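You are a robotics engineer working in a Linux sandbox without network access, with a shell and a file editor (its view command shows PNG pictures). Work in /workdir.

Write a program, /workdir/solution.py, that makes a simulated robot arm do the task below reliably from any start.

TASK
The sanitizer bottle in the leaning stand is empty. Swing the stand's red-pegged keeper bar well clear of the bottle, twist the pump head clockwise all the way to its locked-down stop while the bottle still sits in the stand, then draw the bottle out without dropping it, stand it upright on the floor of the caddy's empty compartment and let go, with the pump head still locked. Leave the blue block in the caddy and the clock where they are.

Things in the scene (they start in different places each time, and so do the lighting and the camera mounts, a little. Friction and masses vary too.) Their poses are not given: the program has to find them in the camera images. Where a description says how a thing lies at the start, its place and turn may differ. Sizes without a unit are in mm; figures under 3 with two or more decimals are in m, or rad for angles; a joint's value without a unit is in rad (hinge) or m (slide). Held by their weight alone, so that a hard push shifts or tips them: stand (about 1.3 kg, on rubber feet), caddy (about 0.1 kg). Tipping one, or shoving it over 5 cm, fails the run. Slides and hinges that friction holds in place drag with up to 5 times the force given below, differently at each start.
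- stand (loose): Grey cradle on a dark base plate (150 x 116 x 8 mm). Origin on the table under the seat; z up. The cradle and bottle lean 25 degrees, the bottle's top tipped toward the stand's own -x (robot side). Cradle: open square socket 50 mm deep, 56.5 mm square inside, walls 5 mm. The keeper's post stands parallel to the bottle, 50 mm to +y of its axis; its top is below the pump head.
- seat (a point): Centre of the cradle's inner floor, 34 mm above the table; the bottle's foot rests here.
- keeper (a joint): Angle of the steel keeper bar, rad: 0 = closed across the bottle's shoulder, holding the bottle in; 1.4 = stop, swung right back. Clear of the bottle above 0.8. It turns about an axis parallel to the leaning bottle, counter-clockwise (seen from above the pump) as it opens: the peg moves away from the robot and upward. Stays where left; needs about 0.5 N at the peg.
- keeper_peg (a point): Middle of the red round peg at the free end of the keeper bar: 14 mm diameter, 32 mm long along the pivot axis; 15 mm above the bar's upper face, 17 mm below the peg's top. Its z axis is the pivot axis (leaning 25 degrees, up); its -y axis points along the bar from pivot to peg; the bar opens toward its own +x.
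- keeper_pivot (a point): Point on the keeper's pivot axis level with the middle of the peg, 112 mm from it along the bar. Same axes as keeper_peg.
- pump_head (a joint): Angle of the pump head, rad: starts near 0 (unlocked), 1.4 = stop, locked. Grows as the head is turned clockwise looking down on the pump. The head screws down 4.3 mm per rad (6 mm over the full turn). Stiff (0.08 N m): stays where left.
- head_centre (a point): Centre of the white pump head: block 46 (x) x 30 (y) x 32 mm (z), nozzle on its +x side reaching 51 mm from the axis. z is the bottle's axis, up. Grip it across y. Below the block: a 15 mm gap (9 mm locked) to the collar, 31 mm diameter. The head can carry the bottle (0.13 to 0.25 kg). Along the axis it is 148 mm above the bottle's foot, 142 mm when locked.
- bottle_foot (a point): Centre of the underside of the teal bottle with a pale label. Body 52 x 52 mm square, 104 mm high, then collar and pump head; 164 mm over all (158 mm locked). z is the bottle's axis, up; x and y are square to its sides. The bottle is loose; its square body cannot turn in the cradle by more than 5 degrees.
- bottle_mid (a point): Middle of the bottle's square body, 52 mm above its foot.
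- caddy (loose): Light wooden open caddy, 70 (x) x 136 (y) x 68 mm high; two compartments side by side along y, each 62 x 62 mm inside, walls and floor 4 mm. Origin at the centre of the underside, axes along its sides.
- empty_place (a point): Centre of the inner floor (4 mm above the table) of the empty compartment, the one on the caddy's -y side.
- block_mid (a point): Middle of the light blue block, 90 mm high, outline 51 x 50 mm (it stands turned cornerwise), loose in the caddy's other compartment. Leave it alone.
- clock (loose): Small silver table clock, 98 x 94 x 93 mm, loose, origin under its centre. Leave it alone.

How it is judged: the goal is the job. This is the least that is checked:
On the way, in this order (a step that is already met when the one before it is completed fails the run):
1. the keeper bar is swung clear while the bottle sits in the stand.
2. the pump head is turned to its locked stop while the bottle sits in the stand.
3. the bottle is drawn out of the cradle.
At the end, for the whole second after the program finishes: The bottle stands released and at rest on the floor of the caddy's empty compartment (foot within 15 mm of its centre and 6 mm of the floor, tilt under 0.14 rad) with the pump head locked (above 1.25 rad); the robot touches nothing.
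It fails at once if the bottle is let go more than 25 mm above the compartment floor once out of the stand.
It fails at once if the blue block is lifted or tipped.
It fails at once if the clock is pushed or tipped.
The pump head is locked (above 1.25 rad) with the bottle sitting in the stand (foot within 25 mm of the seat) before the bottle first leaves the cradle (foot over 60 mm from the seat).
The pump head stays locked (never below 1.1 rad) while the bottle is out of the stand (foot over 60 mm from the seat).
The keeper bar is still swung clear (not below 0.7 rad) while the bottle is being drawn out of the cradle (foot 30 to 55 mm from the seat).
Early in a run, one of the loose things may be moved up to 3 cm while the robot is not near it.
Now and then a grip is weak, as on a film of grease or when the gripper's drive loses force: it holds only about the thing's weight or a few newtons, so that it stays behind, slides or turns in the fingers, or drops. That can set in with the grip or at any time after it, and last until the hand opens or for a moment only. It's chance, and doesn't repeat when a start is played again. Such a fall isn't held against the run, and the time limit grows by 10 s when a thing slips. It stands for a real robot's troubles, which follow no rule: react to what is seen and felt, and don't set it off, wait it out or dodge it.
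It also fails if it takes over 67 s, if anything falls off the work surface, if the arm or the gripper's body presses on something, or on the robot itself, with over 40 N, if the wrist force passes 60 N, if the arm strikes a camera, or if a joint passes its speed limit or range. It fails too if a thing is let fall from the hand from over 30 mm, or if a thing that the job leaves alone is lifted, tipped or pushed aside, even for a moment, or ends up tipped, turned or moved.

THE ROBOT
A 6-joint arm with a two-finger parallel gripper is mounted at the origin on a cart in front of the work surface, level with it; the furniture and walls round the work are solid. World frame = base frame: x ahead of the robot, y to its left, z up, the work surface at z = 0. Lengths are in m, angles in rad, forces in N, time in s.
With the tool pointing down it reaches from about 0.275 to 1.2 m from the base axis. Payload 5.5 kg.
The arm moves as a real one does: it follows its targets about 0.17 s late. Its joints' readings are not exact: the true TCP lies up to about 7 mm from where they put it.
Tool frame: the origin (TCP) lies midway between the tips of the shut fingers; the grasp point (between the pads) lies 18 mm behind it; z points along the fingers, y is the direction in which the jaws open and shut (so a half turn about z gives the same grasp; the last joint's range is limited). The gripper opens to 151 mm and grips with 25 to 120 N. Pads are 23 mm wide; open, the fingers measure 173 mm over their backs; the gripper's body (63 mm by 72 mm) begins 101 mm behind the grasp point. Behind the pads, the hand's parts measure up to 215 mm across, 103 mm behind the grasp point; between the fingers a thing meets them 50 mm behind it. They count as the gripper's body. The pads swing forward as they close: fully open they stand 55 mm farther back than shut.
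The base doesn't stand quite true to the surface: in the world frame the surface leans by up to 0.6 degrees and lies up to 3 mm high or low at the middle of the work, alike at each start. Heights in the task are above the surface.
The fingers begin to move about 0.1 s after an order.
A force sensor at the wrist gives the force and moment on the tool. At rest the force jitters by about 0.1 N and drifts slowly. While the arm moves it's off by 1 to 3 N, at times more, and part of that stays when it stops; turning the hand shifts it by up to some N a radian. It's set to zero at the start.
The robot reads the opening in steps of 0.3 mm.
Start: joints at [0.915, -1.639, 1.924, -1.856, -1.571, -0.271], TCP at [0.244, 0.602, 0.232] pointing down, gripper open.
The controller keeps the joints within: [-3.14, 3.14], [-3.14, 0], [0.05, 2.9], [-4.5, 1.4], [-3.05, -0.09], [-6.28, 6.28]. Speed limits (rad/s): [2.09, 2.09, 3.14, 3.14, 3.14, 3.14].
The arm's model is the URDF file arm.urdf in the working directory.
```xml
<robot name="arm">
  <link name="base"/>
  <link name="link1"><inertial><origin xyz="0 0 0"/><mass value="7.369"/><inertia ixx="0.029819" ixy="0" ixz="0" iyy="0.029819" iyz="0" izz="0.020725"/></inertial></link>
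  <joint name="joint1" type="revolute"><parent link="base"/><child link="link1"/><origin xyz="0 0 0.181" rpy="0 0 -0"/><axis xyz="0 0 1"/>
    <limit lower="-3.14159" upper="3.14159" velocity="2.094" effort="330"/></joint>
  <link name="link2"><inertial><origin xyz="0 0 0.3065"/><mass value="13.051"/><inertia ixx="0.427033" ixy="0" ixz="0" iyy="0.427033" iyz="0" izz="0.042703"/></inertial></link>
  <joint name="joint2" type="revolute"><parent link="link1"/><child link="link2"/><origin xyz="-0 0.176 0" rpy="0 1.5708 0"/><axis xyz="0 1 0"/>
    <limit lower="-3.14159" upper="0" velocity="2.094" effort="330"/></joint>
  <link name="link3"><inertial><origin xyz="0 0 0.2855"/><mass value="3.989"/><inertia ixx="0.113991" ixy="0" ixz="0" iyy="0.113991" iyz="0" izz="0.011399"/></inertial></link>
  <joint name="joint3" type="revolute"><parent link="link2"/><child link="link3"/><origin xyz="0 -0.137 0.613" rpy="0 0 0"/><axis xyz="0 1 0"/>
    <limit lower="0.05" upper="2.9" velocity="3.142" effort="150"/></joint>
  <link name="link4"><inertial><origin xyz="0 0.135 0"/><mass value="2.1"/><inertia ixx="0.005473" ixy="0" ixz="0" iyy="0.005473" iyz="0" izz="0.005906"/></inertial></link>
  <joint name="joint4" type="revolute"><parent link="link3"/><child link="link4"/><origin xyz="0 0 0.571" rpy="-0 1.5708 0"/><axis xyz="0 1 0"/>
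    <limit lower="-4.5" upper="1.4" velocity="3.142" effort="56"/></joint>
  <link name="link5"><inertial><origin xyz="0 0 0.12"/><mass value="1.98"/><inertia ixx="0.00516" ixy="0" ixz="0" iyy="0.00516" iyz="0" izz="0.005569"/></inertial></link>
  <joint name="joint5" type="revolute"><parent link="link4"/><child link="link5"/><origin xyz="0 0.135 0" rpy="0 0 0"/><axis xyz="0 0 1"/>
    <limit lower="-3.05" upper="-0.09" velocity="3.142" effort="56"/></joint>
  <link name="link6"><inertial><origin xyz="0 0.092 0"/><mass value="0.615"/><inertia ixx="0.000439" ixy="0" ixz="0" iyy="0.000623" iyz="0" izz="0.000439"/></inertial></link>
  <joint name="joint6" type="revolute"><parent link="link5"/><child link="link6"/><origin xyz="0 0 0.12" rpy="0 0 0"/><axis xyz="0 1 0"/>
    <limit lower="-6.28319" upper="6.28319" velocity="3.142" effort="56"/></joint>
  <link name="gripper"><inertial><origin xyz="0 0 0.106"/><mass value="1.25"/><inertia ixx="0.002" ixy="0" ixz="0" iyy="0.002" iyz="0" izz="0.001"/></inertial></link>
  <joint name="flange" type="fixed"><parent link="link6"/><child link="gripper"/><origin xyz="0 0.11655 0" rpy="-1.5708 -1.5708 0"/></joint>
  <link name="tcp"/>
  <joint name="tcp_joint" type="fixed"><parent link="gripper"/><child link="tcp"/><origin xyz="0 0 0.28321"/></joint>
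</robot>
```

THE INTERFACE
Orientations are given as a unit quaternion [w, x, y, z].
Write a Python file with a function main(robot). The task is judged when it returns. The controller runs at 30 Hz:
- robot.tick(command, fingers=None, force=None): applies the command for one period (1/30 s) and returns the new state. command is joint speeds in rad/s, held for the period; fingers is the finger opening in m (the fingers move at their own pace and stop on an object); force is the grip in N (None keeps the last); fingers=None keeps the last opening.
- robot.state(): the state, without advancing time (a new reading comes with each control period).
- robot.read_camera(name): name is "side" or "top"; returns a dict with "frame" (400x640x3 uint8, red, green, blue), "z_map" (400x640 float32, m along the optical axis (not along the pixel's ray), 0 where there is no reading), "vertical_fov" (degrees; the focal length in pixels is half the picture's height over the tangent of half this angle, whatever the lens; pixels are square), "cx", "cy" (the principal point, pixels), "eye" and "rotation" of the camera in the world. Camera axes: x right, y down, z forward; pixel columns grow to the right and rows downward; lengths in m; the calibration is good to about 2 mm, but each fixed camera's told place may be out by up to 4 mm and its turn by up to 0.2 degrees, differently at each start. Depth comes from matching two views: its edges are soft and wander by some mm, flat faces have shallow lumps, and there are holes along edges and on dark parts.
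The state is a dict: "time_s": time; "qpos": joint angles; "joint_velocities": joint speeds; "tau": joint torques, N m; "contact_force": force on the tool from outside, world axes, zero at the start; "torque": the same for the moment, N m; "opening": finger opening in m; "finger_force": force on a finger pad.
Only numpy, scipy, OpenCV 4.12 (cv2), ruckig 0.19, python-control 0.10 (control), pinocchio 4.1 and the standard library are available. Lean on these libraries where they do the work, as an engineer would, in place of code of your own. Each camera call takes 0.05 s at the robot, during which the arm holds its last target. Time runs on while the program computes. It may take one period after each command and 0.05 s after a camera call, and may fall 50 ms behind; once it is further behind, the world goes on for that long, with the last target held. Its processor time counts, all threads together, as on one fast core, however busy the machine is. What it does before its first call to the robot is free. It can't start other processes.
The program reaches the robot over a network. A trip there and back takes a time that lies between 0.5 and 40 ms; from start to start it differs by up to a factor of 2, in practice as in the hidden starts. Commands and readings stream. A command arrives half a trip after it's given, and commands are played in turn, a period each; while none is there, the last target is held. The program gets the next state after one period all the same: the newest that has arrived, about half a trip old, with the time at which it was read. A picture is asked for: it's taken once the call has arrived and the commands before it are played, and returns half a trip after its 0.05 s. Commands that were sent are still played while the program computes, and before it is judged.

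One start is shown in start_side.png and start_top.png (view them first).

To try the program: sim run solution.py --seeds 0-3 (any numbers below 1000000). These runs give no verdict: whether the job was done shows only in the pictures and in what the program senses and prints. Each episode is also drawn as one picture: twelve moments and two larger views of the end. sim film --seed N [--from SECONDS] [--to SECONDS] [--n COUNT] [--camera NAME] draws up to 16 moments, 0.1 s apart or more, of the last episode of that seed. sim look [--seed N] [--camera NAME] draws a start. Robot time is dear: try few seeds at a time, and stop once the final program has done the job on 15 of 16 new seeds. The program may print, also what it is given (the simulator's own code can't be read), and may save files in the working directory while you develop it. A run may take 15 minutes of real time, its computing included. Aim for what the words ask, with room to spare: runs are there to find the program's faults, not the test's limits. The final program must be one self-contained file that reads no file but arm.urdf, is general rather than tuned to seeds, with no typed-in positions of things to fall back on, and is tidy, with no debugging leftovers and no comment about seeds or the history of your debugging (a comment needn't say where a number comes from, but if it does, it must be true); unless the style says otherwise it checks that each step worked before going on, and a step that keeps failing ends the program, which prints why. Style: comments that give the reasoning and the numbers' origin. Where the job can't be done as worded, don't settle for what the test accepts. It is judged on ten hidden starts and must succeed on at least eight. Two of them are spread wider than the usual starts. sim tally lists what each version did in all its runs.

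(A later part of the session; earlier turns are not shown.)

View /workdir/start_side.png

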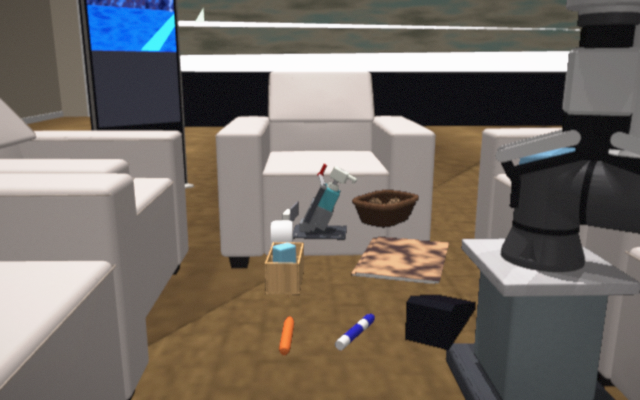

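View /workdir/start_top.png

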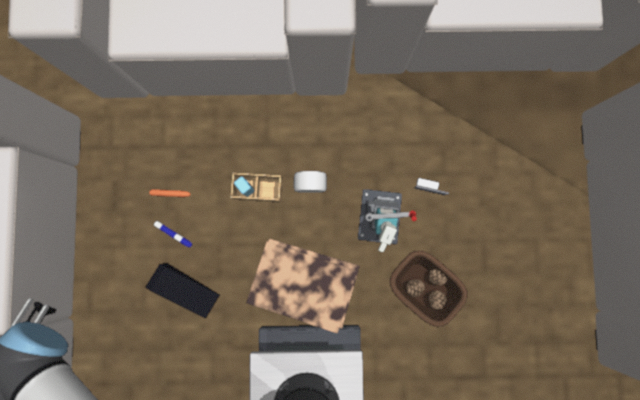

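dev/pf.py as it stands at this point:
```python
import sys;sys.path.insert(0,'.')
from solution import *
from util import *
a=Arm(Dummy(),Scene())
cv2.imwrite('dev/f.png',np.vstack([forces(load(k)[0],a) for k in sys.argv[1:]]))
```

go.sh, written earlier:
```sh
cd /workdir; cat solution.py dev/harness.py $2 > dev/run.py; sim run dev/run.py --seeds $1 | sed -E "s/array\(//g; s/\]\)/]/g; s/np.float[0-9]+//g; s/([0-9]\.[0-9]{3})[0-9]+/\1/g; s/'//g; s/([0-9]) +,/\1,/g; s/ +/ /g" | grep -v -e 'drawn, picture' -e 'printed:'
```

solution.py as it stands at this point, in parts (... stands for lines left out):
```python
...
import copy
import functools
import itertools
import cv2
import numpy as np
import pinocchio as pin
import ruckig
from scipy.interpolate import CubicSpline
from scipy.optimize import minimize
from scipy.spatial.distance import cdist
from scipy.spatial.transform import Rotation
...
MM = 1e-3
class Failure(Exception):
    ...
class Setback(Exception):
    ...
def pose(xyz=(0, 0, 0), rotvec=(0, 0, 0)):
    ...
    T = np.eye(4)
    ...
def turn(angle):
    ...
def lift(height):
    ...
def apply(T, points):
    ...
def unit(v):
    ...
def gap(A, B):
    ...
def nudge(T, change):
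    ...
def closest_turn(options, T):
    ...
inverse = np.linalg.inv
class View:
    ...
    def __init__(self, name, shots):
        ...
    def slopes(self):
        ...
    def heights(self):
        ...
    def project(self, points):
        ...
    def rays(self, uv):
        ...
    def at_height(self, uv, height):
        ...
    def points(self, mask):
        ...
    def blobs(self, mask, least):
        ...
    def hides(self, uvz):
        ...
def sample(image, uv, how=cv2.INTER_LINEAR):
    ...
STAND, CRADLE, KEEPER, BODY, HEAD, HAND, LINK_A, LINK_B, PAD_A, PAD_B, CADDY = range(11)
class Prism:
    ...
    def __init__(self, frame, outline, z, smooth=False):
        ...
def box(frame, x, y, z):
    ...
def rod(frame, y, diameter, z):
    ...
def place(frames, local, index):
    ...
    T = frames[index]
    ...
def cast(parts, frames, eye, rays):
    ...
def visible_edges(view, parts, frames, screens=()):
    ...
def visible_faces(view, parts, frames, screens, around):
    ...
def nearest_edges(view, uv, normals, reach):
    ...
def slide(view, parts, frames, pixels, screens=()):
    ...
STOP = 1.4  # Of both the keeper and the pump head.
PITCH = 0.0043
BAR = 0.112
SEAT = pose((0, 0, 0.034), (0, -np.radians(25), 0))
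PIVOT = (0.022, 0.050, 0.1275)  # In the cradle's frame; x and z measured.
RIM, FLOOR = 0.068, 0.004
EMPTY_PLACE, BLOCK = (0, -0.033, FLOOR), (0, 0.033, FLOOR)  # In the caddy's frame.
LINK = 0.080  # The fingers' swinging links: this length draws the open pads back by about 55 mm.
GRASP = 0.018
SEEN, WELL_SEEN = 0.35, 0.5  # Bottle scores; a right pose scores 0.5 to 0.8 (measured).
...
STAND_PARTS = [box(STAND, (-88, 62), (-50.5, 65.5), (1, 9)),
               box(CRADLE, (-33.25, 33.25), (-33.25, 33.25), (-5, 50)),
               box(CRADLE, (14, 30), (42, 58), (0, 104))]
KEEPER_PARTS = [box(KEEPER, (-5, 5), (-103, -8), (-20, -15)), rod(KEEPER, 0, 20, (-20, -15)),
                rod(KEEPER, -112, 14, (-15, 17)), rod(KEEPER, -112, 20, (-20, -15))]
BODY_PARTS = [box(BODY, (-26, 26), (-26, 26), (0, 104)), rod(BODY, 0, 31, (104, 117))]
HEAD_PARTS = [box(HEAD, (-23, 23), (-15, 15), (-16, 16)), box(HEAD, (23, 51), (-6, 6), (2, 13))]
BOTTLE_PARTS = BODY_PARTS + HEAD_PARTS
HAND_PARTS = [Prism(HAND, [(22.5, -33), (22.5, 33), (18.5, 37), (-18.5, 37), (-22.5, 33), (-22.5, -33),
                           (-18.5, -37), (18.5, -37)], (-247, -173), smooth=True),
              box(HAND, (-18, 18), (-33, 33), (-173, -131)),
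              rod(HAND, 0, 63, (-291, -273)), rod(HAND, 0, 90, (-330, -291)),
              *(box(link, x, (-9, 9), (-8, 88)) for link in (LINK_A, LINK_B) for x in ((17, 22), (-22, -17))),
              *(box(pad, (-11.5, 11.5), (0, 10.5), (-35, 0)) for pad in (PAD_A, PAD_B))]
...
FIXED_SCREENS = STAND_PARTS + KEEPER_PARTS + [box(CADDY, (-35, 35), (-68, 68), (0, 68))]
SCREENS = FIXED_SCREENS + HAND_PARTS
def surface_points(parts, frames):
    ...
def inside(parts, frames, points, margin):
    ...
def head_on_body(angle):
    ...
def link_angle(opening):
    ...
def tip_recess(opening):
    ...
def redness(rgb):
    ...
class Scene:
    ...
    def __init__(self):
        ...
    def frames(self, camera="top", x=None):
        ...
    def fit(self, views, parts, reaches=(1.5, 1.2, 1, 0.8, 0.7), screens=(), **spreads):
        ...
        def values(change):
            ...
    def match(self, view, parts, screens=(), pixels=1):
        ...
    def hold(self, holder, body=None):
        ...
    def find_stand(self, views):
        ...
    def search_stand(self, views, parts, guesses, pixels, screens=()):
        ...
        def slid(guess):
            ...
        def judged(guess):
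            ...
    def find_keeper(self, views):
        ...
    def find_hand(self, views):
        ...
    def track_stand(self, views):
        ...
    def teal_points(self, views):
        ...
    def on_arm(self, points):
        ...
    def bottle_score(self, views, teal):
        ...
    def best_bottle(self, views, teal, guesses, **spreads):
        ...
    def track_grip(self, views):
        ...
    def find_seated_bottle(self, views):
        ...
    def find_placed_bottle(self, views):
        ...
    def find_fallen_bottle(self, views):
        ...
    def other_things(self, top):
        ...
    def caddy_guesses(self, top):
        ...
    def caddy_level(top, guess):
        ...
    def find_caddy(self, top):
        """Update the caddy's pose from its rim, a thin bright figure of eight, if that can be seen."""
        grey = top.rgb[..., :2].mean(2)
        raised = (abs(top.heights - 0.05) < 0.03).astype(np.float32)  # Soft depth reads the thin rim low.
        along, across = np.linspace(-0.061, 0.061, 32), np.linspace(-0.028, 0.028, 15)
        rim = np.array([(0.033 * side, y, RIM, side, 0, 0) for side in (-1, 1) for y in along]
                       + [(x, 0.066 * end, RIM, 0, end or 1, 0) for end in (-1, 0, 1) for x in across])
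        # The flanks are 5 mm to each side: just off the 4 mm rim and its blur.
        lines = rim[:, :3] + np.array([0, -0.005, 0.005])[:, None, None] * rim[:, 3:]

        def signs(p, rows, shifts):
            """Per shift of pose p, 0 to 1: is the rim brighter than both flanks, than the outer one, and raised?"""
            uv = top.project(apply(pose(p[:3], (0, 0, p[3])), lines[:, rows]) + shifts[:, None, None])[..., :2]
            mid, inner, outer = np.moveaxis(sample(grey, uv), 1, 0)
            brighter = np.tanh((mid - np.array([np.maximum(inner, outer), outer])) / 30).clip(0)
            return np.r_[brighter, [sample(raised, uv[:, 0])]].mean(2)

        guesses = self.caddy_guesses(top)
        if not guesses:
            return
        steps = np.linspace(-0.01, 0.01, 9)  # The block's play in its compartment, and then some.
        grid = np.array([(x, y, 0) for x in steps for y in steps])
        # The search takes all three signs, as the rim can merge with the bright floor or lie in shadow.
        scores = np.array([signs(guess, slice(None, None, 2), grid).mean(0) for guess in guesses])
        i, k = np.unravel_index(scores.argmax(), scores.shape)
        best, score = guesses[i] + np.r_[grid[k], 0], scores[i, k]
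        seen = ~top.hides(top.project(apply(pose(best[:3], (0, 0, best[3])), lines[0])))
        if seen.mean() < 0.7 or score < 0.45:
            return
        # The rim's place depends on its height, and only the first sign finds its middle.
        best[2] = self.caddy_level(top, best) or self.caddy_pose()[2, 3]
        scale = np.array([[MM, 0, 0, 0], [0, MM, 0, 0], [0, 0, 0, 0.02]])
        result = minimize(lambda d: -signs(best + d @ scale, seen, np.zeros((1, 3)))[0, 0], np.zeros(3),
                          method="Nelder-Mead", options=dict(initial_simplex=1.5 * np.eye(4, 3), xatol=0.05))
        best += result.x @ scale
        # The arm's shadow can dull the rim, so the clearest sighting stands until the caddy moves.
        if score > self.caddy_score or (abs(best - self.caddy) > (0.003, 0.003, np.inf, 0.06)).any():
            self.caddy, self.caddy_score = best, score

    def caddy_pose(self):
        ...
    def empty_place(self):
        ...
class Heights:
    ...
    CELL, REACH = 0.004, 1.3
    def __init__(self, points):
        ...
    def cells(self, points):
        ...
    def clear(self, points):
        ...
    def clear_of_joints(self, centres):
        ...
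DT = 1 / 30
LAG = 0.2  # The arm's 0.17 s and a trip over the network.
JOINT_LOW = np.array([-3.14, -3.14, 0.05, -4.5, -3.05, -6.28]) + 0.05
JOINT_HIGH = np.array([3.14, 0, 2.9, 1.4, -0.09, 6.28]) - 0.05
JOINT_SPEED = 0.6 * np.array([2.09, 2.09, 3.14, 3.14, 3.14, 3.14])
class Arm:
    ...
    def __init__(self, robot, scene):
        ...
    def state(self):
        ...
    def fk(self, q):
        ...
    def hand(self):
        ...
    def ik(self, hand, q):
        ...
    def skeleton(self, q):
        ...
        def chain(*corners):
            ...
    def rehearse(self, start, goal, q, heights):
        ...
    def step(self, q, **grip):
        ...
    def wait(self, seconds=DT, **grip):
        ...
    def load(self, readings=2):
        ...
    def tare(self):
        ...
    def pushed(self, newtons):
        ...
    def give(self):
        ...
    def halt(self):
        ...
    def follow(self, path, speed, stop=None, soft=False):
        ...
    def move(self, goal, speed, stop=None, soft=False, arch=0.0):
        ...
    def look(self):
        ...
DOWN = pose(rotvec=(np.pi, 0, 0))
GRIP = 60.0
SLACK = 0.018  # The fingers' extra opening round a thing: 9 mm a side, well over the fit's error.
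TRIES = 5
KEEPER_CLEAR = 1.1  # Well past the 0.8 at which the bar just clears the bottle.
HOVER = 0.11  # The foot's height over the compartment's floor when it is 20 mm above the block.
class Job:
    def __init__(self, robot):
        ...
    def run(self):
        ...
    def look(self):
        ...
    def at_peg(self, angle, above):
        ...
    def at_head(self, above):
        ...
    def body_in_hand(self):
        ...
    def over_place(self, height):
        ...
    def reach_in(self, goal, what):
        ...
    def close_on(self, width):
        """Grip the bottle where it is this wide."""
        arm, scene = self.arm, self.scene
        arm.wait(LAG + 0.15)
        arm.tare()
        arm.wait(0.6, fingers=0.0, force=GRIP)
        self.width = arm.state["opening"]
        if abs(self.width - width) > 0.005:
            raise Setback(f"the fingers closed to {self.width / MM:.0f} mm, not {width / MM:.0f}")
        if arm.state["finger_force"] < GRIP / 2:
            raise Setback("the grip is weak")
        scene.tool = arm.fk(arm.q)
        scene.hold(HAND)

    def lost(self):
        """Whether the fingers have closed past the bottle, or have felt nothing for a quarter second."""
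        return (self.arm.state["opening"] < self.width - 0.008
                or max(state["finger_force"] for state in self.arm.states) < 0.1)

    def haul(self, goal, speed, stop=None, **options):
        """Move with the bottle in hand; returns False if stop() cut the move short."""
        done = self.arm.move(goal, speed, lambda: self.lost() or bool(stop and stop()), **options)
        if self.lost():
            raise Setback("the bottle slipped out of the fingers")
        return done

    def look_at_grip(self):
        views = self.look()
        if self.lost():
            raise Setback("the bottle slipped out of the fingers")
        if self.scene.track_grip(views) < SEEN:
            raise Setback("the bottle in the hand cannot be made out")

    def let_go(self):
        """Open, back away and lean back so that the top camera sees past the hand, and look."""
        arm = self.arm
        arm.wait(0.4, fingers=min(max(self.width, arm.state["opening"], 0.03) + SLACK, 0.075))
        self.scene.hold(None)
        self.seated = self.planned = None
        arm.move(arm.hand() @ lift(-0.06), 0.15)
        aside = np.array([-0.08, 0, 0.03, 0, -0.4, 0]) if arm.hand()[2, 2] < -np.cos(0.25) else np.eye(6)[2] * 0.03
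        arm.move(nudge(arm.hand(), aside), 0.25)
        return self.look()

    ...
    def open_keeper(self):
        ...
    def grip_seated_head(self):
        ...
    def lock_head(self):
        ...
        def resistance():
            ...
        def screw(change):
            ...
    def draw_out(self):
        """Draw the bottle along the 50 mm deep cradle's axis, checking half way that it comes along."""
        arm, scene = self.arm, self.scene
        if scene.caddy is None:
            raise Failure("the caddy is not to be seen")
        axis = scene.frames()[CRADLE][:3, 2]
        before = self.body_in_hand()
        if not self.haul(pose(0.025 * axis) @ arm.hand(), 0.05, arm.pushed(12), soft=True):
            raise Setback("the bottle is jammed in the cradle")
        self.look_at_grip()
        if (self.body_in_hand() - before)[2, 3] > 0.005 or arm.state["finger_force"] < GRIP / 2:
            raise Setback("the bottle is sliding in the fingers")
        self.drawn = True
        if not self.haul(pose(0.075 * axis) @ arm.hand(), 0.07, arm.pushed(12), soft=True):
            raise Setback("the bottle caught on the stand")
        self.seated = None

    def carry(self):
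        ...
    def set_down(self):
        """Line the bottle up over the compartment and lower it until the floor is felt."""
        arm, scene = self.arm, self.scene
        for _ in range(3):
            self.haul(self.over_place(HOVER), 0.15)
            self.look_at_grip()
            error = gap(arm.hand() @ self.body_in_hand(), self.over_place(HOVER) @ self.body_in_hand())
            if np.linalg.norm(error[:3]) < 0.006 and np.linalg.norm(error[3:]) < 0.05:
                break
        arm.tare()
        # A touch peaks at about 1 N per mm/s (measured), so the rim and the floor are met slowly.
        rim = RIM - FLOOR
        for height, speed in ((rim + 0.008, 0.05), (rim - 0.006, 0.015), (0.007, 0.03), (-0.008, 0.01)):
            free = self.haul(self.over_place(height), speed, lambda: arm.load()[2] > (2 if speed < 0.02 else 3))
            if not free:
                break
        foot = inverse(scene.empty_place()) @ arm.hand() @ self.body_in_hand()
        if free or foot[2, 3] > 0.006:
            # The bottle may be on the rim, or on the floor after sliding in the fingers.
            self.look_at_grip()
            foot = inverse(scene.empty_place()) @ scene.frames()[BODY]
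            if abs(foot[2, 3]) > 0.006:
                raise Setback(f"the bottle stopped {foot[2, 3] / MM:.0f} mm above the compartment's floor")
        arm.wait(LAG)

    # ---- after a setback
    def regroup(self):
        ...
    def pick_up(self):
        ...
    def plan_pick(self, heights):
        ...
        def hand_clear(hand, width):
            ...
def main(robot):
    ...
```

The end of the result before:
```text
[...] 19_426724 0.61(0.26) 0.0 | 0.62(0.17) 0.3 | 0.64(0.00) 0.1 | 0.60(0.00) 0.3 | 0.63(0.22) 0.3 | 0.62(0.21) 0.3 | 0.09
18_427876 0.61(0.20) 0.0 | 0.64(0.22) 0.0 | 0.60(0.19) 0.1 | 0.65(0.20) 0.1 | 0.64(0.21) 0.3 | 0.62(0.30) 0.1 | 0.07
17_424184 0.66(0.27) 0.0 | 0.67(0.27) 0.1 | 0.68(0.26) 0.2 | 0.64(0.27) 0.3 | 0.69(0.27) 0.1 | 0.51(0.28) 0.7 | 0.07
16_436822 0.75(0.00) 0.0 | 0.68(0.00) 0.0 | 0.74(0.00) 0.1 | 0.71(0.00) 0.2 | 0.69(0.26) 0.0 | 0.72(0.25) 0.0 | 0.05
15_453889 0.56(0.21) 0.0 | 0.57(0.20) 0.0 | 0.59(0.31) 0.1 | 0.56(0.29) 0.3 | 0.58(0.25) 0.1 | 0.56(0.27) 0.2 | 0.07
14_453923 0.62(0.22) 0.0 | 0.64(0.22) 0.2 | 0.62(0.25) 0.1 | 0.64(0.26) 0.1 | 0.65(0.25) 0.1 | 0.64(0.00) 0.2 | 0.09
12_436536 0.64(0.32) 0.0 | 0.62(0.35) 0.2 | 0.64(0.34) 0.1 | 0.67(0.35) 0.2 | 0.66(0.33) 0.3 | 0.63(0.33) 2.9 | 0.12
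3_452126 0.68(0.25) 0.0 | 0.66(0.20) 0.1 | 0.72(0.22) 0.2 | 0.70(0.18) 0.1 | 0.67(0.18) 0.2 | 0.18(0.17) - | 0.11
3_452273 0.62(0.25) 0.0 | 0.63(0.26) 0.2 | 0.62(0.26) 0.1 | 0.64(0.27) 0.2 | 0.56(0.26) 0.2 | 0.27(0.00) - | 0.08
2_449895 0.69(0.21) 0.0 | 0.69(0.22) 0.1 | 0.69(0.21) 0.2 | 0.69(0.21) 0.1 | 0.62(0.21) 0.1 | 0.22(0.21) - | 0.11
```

```bash
cd /workdir; sed -i 's/score < 0.45:/score < 0.42:  # Wrong poses score up to 0.35 (measured)./' solution.py; (cat dev/hook.py; echo "PLAN={427876:('carry',2.0),424184:('draw_out',0.1)}") > dev/h.py; bash dev/go.sh 5,9 dev/h.py | grep -v -e saved; awk 'length>120' solution.py
```

```text
seed 5: stopped at 67.00 s: out of time (67.0 s, 4.38 s of it while the program computed)
 peaks (forces smoothed over 0.04 s; joint_speed as a share of its limit): {wrist_N: 13.38, joint_speed: 0.53}
 0.8 find_stand [ 0.553 -0.147 -0.002 0.302] [0.012] [0.127]
 19.6 lock_head drag 0.11 keeper [1.332] [ 0.553 -0.146 -0.003 0.303] [ 0.001 -0.001 0.001 0.006 -0.012 -0.006]
 21.1 track_grip 0.52 [ 4.581 0.185 125.923]
 24.5 HOOK drop carry
 25.0 Setback: the bottle slipped out of the fingers
 27.5 best_bottle 0.0 [ 0.011 -0.024 1. 0.637 0.161 0.004] [1.441]
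 27.5 find_placed_bottle False [-2.415 0.562 2.07 ]
 27.8 best_bottle 0.0 [-0.401 -0.11 0.909 0.553 -0.146 0.032] [1.397]
 31.5 best_bottle 0.78 [-0.82 0.573 0.003 0.44 0.147 0.024] [1.4]
 31.7 best_bottle 0.78 [-0.821 0.571 0.002 0.44 0.147 0.024] [1.379]
 31.8 plan_pick [ 0.453 -0.291 -0.843 0.375 0.194 0.012] 0.052 [-0.267 -0.798 -0.54 ]
 38.5 Setback: the grip is weak
 41.0 best_bottle 0.0 [ 0.012 -0.023 1. 0.636 0.16 0.004] [1.455]
 41.0 find_placed_bottle False [-2.431 -0.093 2.061]
 41.3 best_bottle 0.0 [-0.402 -0.109 0.909 0.553 -0.146 0.032] [1.402]
 45.7 best_bottle 0.78 [-0.821 0.571 0.005 0.441 0.147 0.023] [1.4]
 46.0 best_bottle 0.78 [-0.822 0.57 0.005 0.441 0.147 0.023] [1.387]
 46.1 plan_pick [ 0.437 -0.31 -0.844 0.375 0.193 0.012] 0.052 [-0.267 -0.798 -0.54 ]
 57.7 track_grip 0.7 [76.448 0.239 33.801]
 59.4 track_grip 0.68 [76.793 -0.359 33.307]
 64.8 set_down [-0.082 -0.002 -0.245] [ 0.649 0.191 -0.003 -0.323]
 Exception ignored in: <_io.TextIOWrapper mode=rw encoding=UTF-8>
 Traceback (most recent call last):
 BrokenPipeError: [Errno 32] Broken pipe
seed 9: ran (46.78 s, 3.63 s of it while the program computed)
 peaks (forces smoothed over 0.04 s; joint_speed as a share of its limit): {wrist_N: 33.49, joint_speed: 0.53}
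 0.8 find_stand [ 0.571 -0.103 -0. 0.017] [0.15] [0.058]
 19.0 lock_head drag 0.09 keeper [1.301] [ 0.571 -0.102 -0.001 0.021] [ 0.001 -0.001 0. -0.011 -0.011 -0.001]
 19.0 HOOK drop draw_out
 19.5 Setback: the bottle slipped out of the fingers
 22.4 best_bottle 0.58 [-0.438 0.006 0.899 0.57 -0.102 0.031] [1.362]
 28.7 lock_head drag 0.09 keeper [1.307] [ 0.571 -0.102 -0.001 0.021] [-0.001 0.003 -0.002 0.001 -0.013 -0.001]
 30.2 track_grip 0.59 [ 2.54 -0.179 125.314]
 34.4 track_grip 0.65 [ 2.948 -0.266 124.066]
 36.4 track_grip 0.68 [ 1.272 -0.827 122.775]
 42.0 set_down [-0.033 0.062 -2.212] [0.636 0.122 0. 0.285]
 44.9 best_bottle 0.65 [ 0.007 -0.004 1. 0.645 0.091 0.002] [1.439]
 44.9 find_placed_bottle True [-0.587 0.752 -2.302]
 44.9 Done: the bottle stands in the caddy with its head locked.
2 run
        guesses = [self.x["stand"] + (x, y, 0, a) for x in starts for y in starts for a in (0, -0.09, 0.09, -0.18, 0.18)]
```

```bash
cd /workdir; ls -t data | head -3; python dev/pf.py $(ls -t data | head -2 | sed 's/^r//; s/.pkl//')
```

View /workdir/dev/f.png

```text
r27_427876.pkl
r26_424184.pkl
r25_433848.pkl
```

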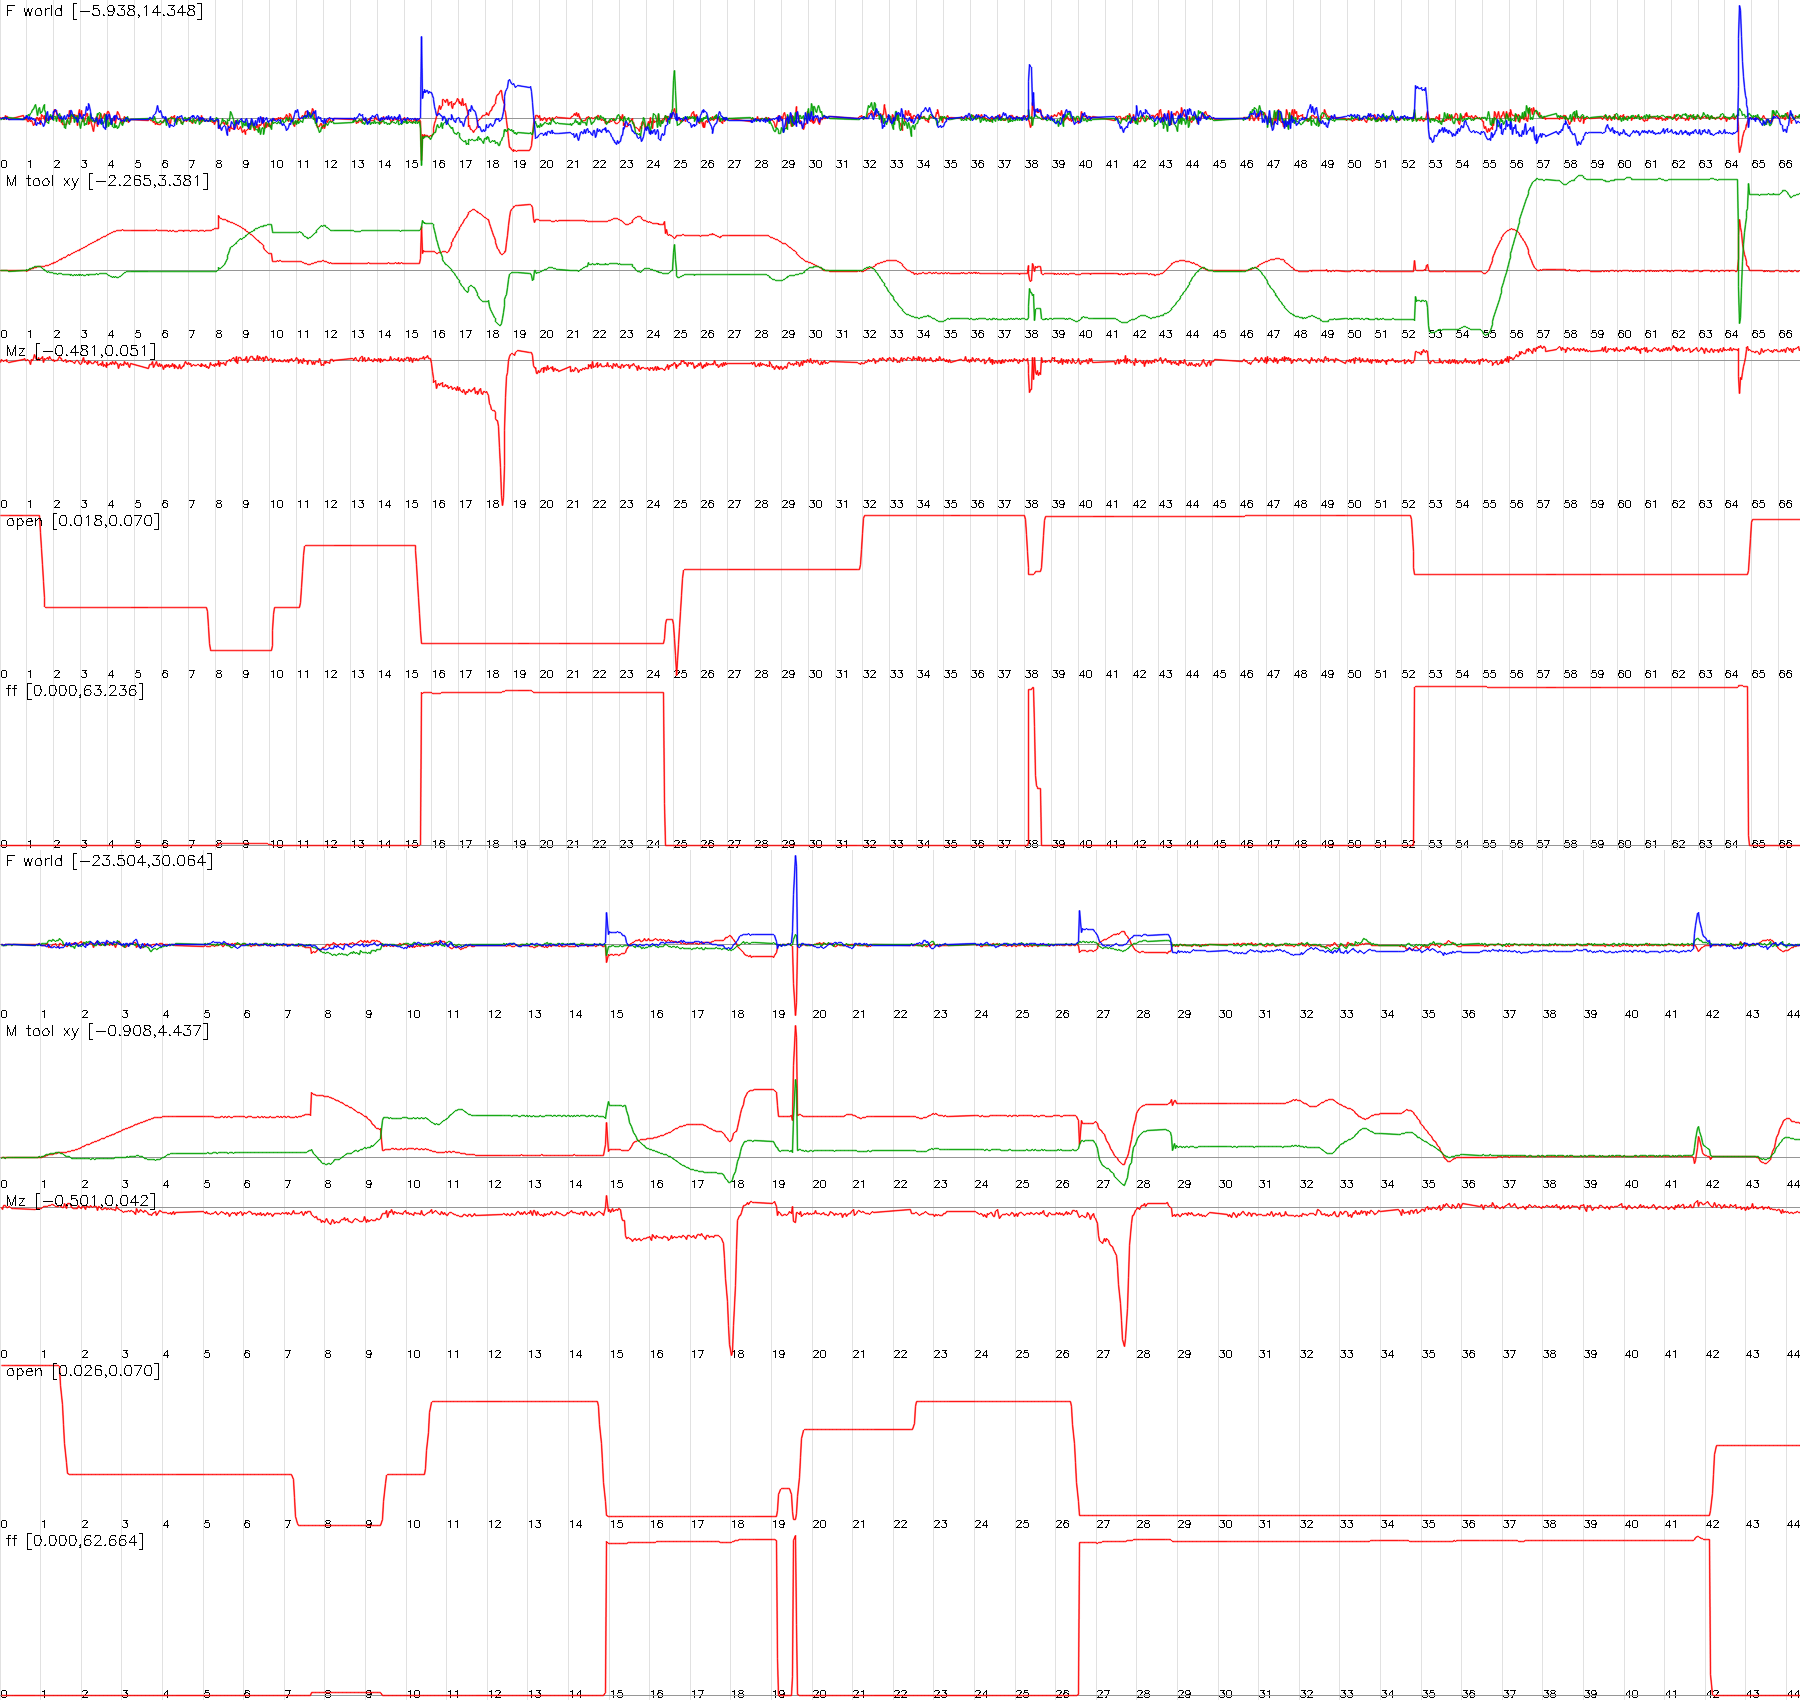

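```bash
cd /workdir; python - <<'E'
s=open('solution.py').read()
def rep(a,b,n=1):
    global s
    assert a in s,a
    s=s.replace(a,b)
rep('''        if arm.state["finger_force"] < GRIP / 2:
            raise Setback("the grip is weak")
        scene.tool = arm.fk(arm.q)
        scene.hold(HAND)
''','''        self.firm_up()
        scene.tool = arm.fk(arm.q)
        scene.hold(HAND)

    def weak(self):
        return self.arm.state["finger_force"] < 0.7 * GRIP  # A sound grip reads within 10 % (measured).

    def firm_up(self):
        """If the fingers have lost their force, grip afresh. Only while the bottle rests on something."""
        if self.weak():
            print("Setback: the grip is weak; gripping again")
            self.arm.wait(0.4, fingers=self.width + SLACK)
            self.arm.wait(0.6, fingers=0.0, force=GRIP)
            if self.weak():
                raise Setback("the grip is still weak")
''')
a=s.index("    def lost(self)");b=s.index("    def let_go(")
s=s[:a]+'''    def lost(self):
        """Whether the fingers have closed past the bottle, or have felt nothing for a quarter second."""
        return (self.arm.state["opening"] < self.width - 0.008
                or max(state["finger_force"] for state in self.arm.states) < 0.1)

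    def check_held(self):
        if self.lost():
            raise Setback("the bottle slipped out of the fingers")

    def haul(self, goal, speed, stop=lambda: False, soft=False):
        """Move with the bottle in hand; returns False if stop() cut the move short."""
        return self.arm.move(goal, speed, lambda: self.check_held() or stop(), soft)

    def look_at_grip(self):
        views = self.look()
        self.check_held()
        if self.scene.track_grip(views) < SEEN:
            raise Setback("the bottle in the hand cannot be made out")

'''+s[b:]
rep('''> 0.005 or arm.state["finger_force"] < GRIP / 2:''','''> 0.005 or self.weak():''')
rep('''        axis = scene.frames()[CRADLE][:3, 2]
''','''        self.firm_up()
        axis = scene.frames()[CRADLE][:3, 2]
''')
rep('''        guesses = [self.x["stand"] + (x, y, 0, a) for x in starts for y in starts for a in (0, -0.09, 0.09, -0.18, 0.18)]''','''        guesses = [self.x["stand"] + (x, y, 0, a) for x in starts for y in starts
                   for a in (0, -0.09, 0.09, -0.18, 0.18)]''')
rep('''        arm.wait(LAG)

    # ---- after''','''        arm.wait(LAG)

    # ---- after''')
open('solution.py','w').write(s)
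E
python -m py_compile solution.py; md5sum solution.py; sim run solution.py --seeds 100-107
```

```text
013cda481f26002c348369f87ebc0752  solution.py
seed 100: ran (35.81 s, 1.62 s of it while the program computed)
  peaks (forces smoothed over 0.04 s; joint_speed as a share of its limit): {'wrist_N': 9.64, 'joint_speed': 0.51}
  printed:
    Done: the bottle stands in the caddy with its head locked.
seed 101: ran (35.98 s, 1.91 s of it while the program computed)
  peaks (forces smoothed over 0.04 s; joint_speed as a share of its limit): {'wrist_N': 7.06, 'joint_speed': 0.53}
  printed:
    Done: the bottle stands in the caddy with its head locked.
seed 102: ran (36.03 s, 1.59 s of it while the program computed)
  peaks (forces smoothed over 0.04 s; joint_speed as a share of its limit): {'wrist_N': 9.07, 'joint_speed': 0.5}
  printed:
    Done: the bottle stands in the caddy with its head locked.
seed 103: ran (36.84 s, 1.53 s of it while the program computed)
  peaks (forces smoothed over 0.04 s; joint_speed as a share of its limit): {'wrist_N': 6.01, 'joint_speed': 0.53}
  printed:
    Done: the bottle stands in the caddy with its head locked.
seed 104: ran (34.92 s, 1.6 s of it while the program computed)
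  peaks (forces smoothed over 0.04 s; joint_speed as a share of its limit): {'wrist_N': 8.46, 'joint_speed': 0.47}
  printed:
    Done: the bottle stands in the caddy with its head locked.
seed 105: ran (35.33 s, 1.57 s of it while the program computed)
  peaks (forces smoothed over 0.04 s; joint_speed as a share of its limit): {'wrist_N': 11.13, 'joint_speed': 0.48}
  printed:
    Done: the bottle stands in the caddy with its head locked.
seed 106: ran (35.02 s, 1.45 s of it while the program computed)
  peaks (forces smoothed over 0.04 s; joint_speed as a share of its limit): {'wrist_N': 10.46, 'joint_speed': 0.54}
  printed:
    Done: the bottle stands in the caddy with its head locked.
seed 107: ran (36.06 s, 1.64 s of it while the program computed)
  peaks (forces smoothed over 0.04 s; joint_speed as a share of its limit): {'wrist_N': 10.84, 'joint_speed': 0.5}
  printed:
    Done: the bottle stands in the caddy with its head locked.
seed 100 drawn, picture: /workdir/pics/film_50_100.png
seed 101 drawn, picture: /workdir/pics/film_50_101.png
seed 102 drawn, picture: /workdir/pics/film_50_102.png
seed 103 drawn, picture: /workdir/pics/film_50_103.png
seed 104 drawn, picture: /workdir/pics/film_50_104.png
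seed 105 drawn, picture: /workdir/pics/film_50_105.png
seed 106 drawn, picture: /workdir/pics/film_50_106.png
seed 107 drawn, picture: /workdir/pics/film_50_107.png
8 run
```

```bash
cd /workdir; sim run solution.py --seeds 108-115 | grep -v -e printed: -e drawn; python - <<'E'
import cv2,glob,numpy as np
ims=[cv2.imread(sorted(glob.glob(f'pics/film_*_{s}.png'))[-1]) for s in range(100,116)]
t=[cv2.resize(np.hstack([i[790:990,160:460],i[830:1030,780:980]]),None,fx=1,fy=1) for i in ims]
cv2.imwrite('dev/z.png',cv2.resize(np.vstack([np.hstack(t[k:k+3]+[np.zeros_like(t[0])]*(3-len(t[k:k+3]))) for k in range(0,16,3)]),None,fx=1.3,fy=1.3,interpolation=cv2.INTER_CUBIC))
E
```

View /workdir/dev/z.png

```text
seed 108: ran (35.98 s, 1.62 s of it while the program computed)
  peaks (forces smoothed over 0.04 s; joint_speed as a share of its limit): {'wrist_N': 10.29, 'joint_speed': 0.43}
    Done: the bottle stands in the caddy with its head locked.
seed 109: ran (36.71 s, 1.52 s of it while the program computed)
  peaks (forces smoothed over 0.04 s; joint_speed as a share of its limit): {'wrist_N': 7.43, 'joint_speed': 0.54}
    Done: the bottle stands in the caddy with its head locked.
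seed 110: ran (35.35 s, 1.48 s of it while the program computed)
  peaks (forces smoothed over 0.04 s; joint_speed as a share of its limit): {'wrist_N': 7.07, 'joint_speed': 0.53}
    Done: the bottle stands in the caddy with its head locked.
seed 111: ran (35.34 s, 1.62 s of it while the program computed)
  peaks (forces smoothed over 0.04 s; joint_speed as a share of its limit): {'wrist_N': 9.56, 'joint_speed': 0.47}
    Done: the bottle stands in the caddy with its head locked.
seed 112: ran (35.68 s, 1.63 s of it while the program computed)
  peaks (forces smoothed over 0.04 s; joint_speed as a share of its limit): {'wrist_N': 10.78, 'joint_speed': 0.44}
    Done: the bottle stands in the caddy with its head locked.
seed 113: ran (35.17 s, 1.49 s of it while the program computed)
  peaks (forces smoothed over 0.04 s; joint_speed as a share of its limit): {'wrist_N': 13.86, 'joint_speed': 0.53}
    Done: the bottle stands in the caddy with its head locked.
seed 114: ran (37.23 s, 1.54 s of it while the program computed)
  peaks (forces smoothed over 0.04 s; joint_speed as a share of its limit): {'wrist_N': 7.95, 'joint_speed': 0.54}
    Done: the bottle stands in the caddy with its head locked.
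seed 115: ran (36.96 s, 1.49 s of it while the program computed)
  peaks (forces smoothed over 0.04 s; joint_speed as a share of its limit): {'wrist_N': 6.84, 'joint_speed': 0.53}
    Done: the bottle stands in the caddy with its head locked.
8 run
```

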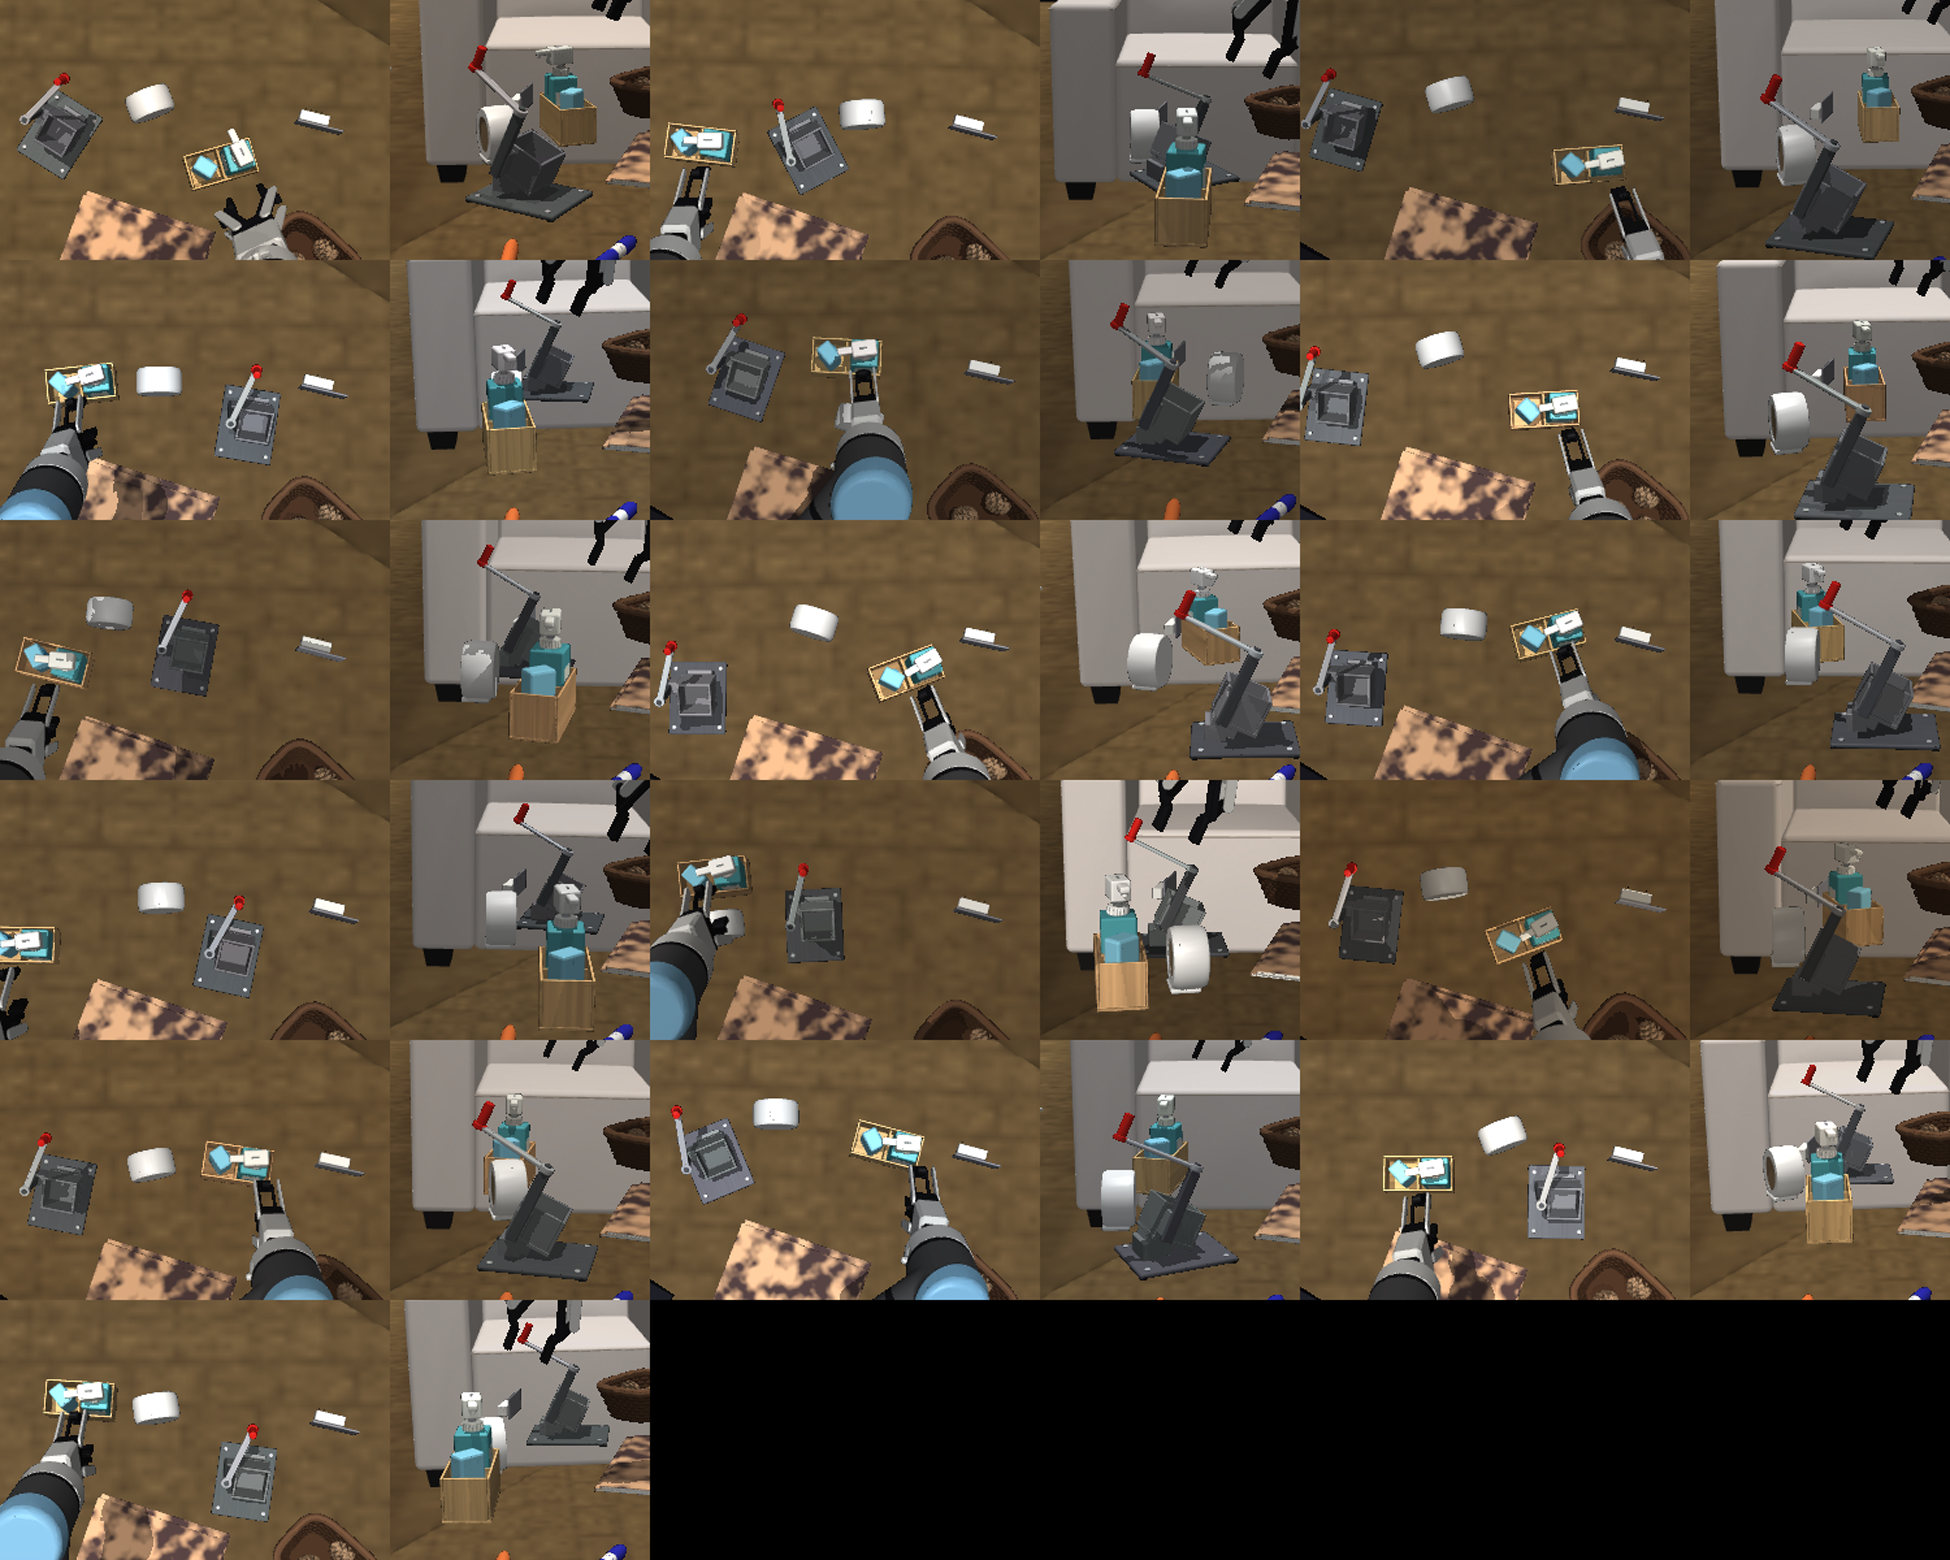

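```bash
cd /workdir; python - <<'E'
import ast,re
src=open('solution.py').read();t=ast.parse(src)
names={n.name for n in ast.walk(t) if isinstance(n,(ast.FunctionDef,ast.ClassDef))}|{n.id for n in ast.walk(t) if isinstance(n,ast.Name) and isinstance(n.ctx,ast.Store)}|{(a.asname or a.name) for n in ast.walk(t) if isinstance(n,(ast.Import,ast.ImportFrom)) for a in n.names}
print('used once:',[n for n in names if len(re.findall(r'\b%s\b'%n,src))<2], re.findall(r'(?i).*(?:seed|debug|open\().*',src))
from solution import *
class Rb:
    q=np.array([0.915,-1.639,1.924,-1.856,-1.571,-0.271]);ff=22;op=.029
    def state(s): return dict(qpos=s.q,contact_force=np.zeros(3),torque=np.zeros(3),opening=s.op,finger_force=s.ff,time_s=0)
    def tick(s,v,fingers=None,force=None):
        s.q=s.q+v/30
        if fingers: s.ff=60
        return s.state()
r=Rb();j=Job(r);j.close_on(.03);print(j.weak(),j.haul(lift(.02)@j.arm.hand(),.05));r.op=.01
try: j.haul(lift(.02)@j.arm.hand(),.05)
except Setback as e: print(e)
E
md5sum solution.py; sim tally; rm -rf data __pycache__
```

```text
used once: ['main'] []
Setback: the grip is weak; gripping again
False True
the bottle slipped out of the fingers
013cda481f26002c348369f87ebc0752  solution.py
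version 1, dev/cap.py: 2 runs, on seeds 0-1; peak wrist force 0 N, highest fall 0 mm, largest shift of a thing to be left alone 0 mm
version 2, dev/cap.py: 12 runs, on seeds 0-11; peak wrist force 0 N, highest fall 0 mm, largest shift of a thing to be left alone 0 mm
version 3, dev/run.py: 2 runs, on seeds 2-3; peak wrist force 20 N, highest fall 0 mm, largest shift of a thing to be left alone 0 mm
version 4, dev/run.py: 4 runs, on seeds 0-3; peak wrist force 14 N, highest fall 0 mm, largest shift of a thing to be left alone 0 mm
version 5, dev/run.py: 6 runs, on seeds 4-9; peak wrist force 11 N, highest fall 0 mm, largest shift of a thing to be left alone 0 mm
version 6, dev/run.py: 4 runs, on seeds 4-7; peak wrist force 11 N, highest fall 163 mm, largest shift of a thing to be left alone 3 mm
version 7, dev/run.py: 4 runs, on seeds 2,5,8-9; peak wrist force 16 N, highest fall 148 mm, largest shift of a thing to be left alone 7 mm
version 8, dev/run.py: 6 runs, on seeds 20-25; peak wrist force 12 N, highest fall 0 mm, largest shift of a thing to be left alone 0 mm
version 9, dev/run.py: 2 runs, on seeds 5,9; peak wrist force 34 N, highest fall 150 mm, largest shift of a thing to be left alone 0 mm
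version 10, solution.py as it stands: 16 runs, on seeds 100-115; peak wrist force 14 N, highest fall 0 mm, largest shift of a thing to be left alone 0 mm
```

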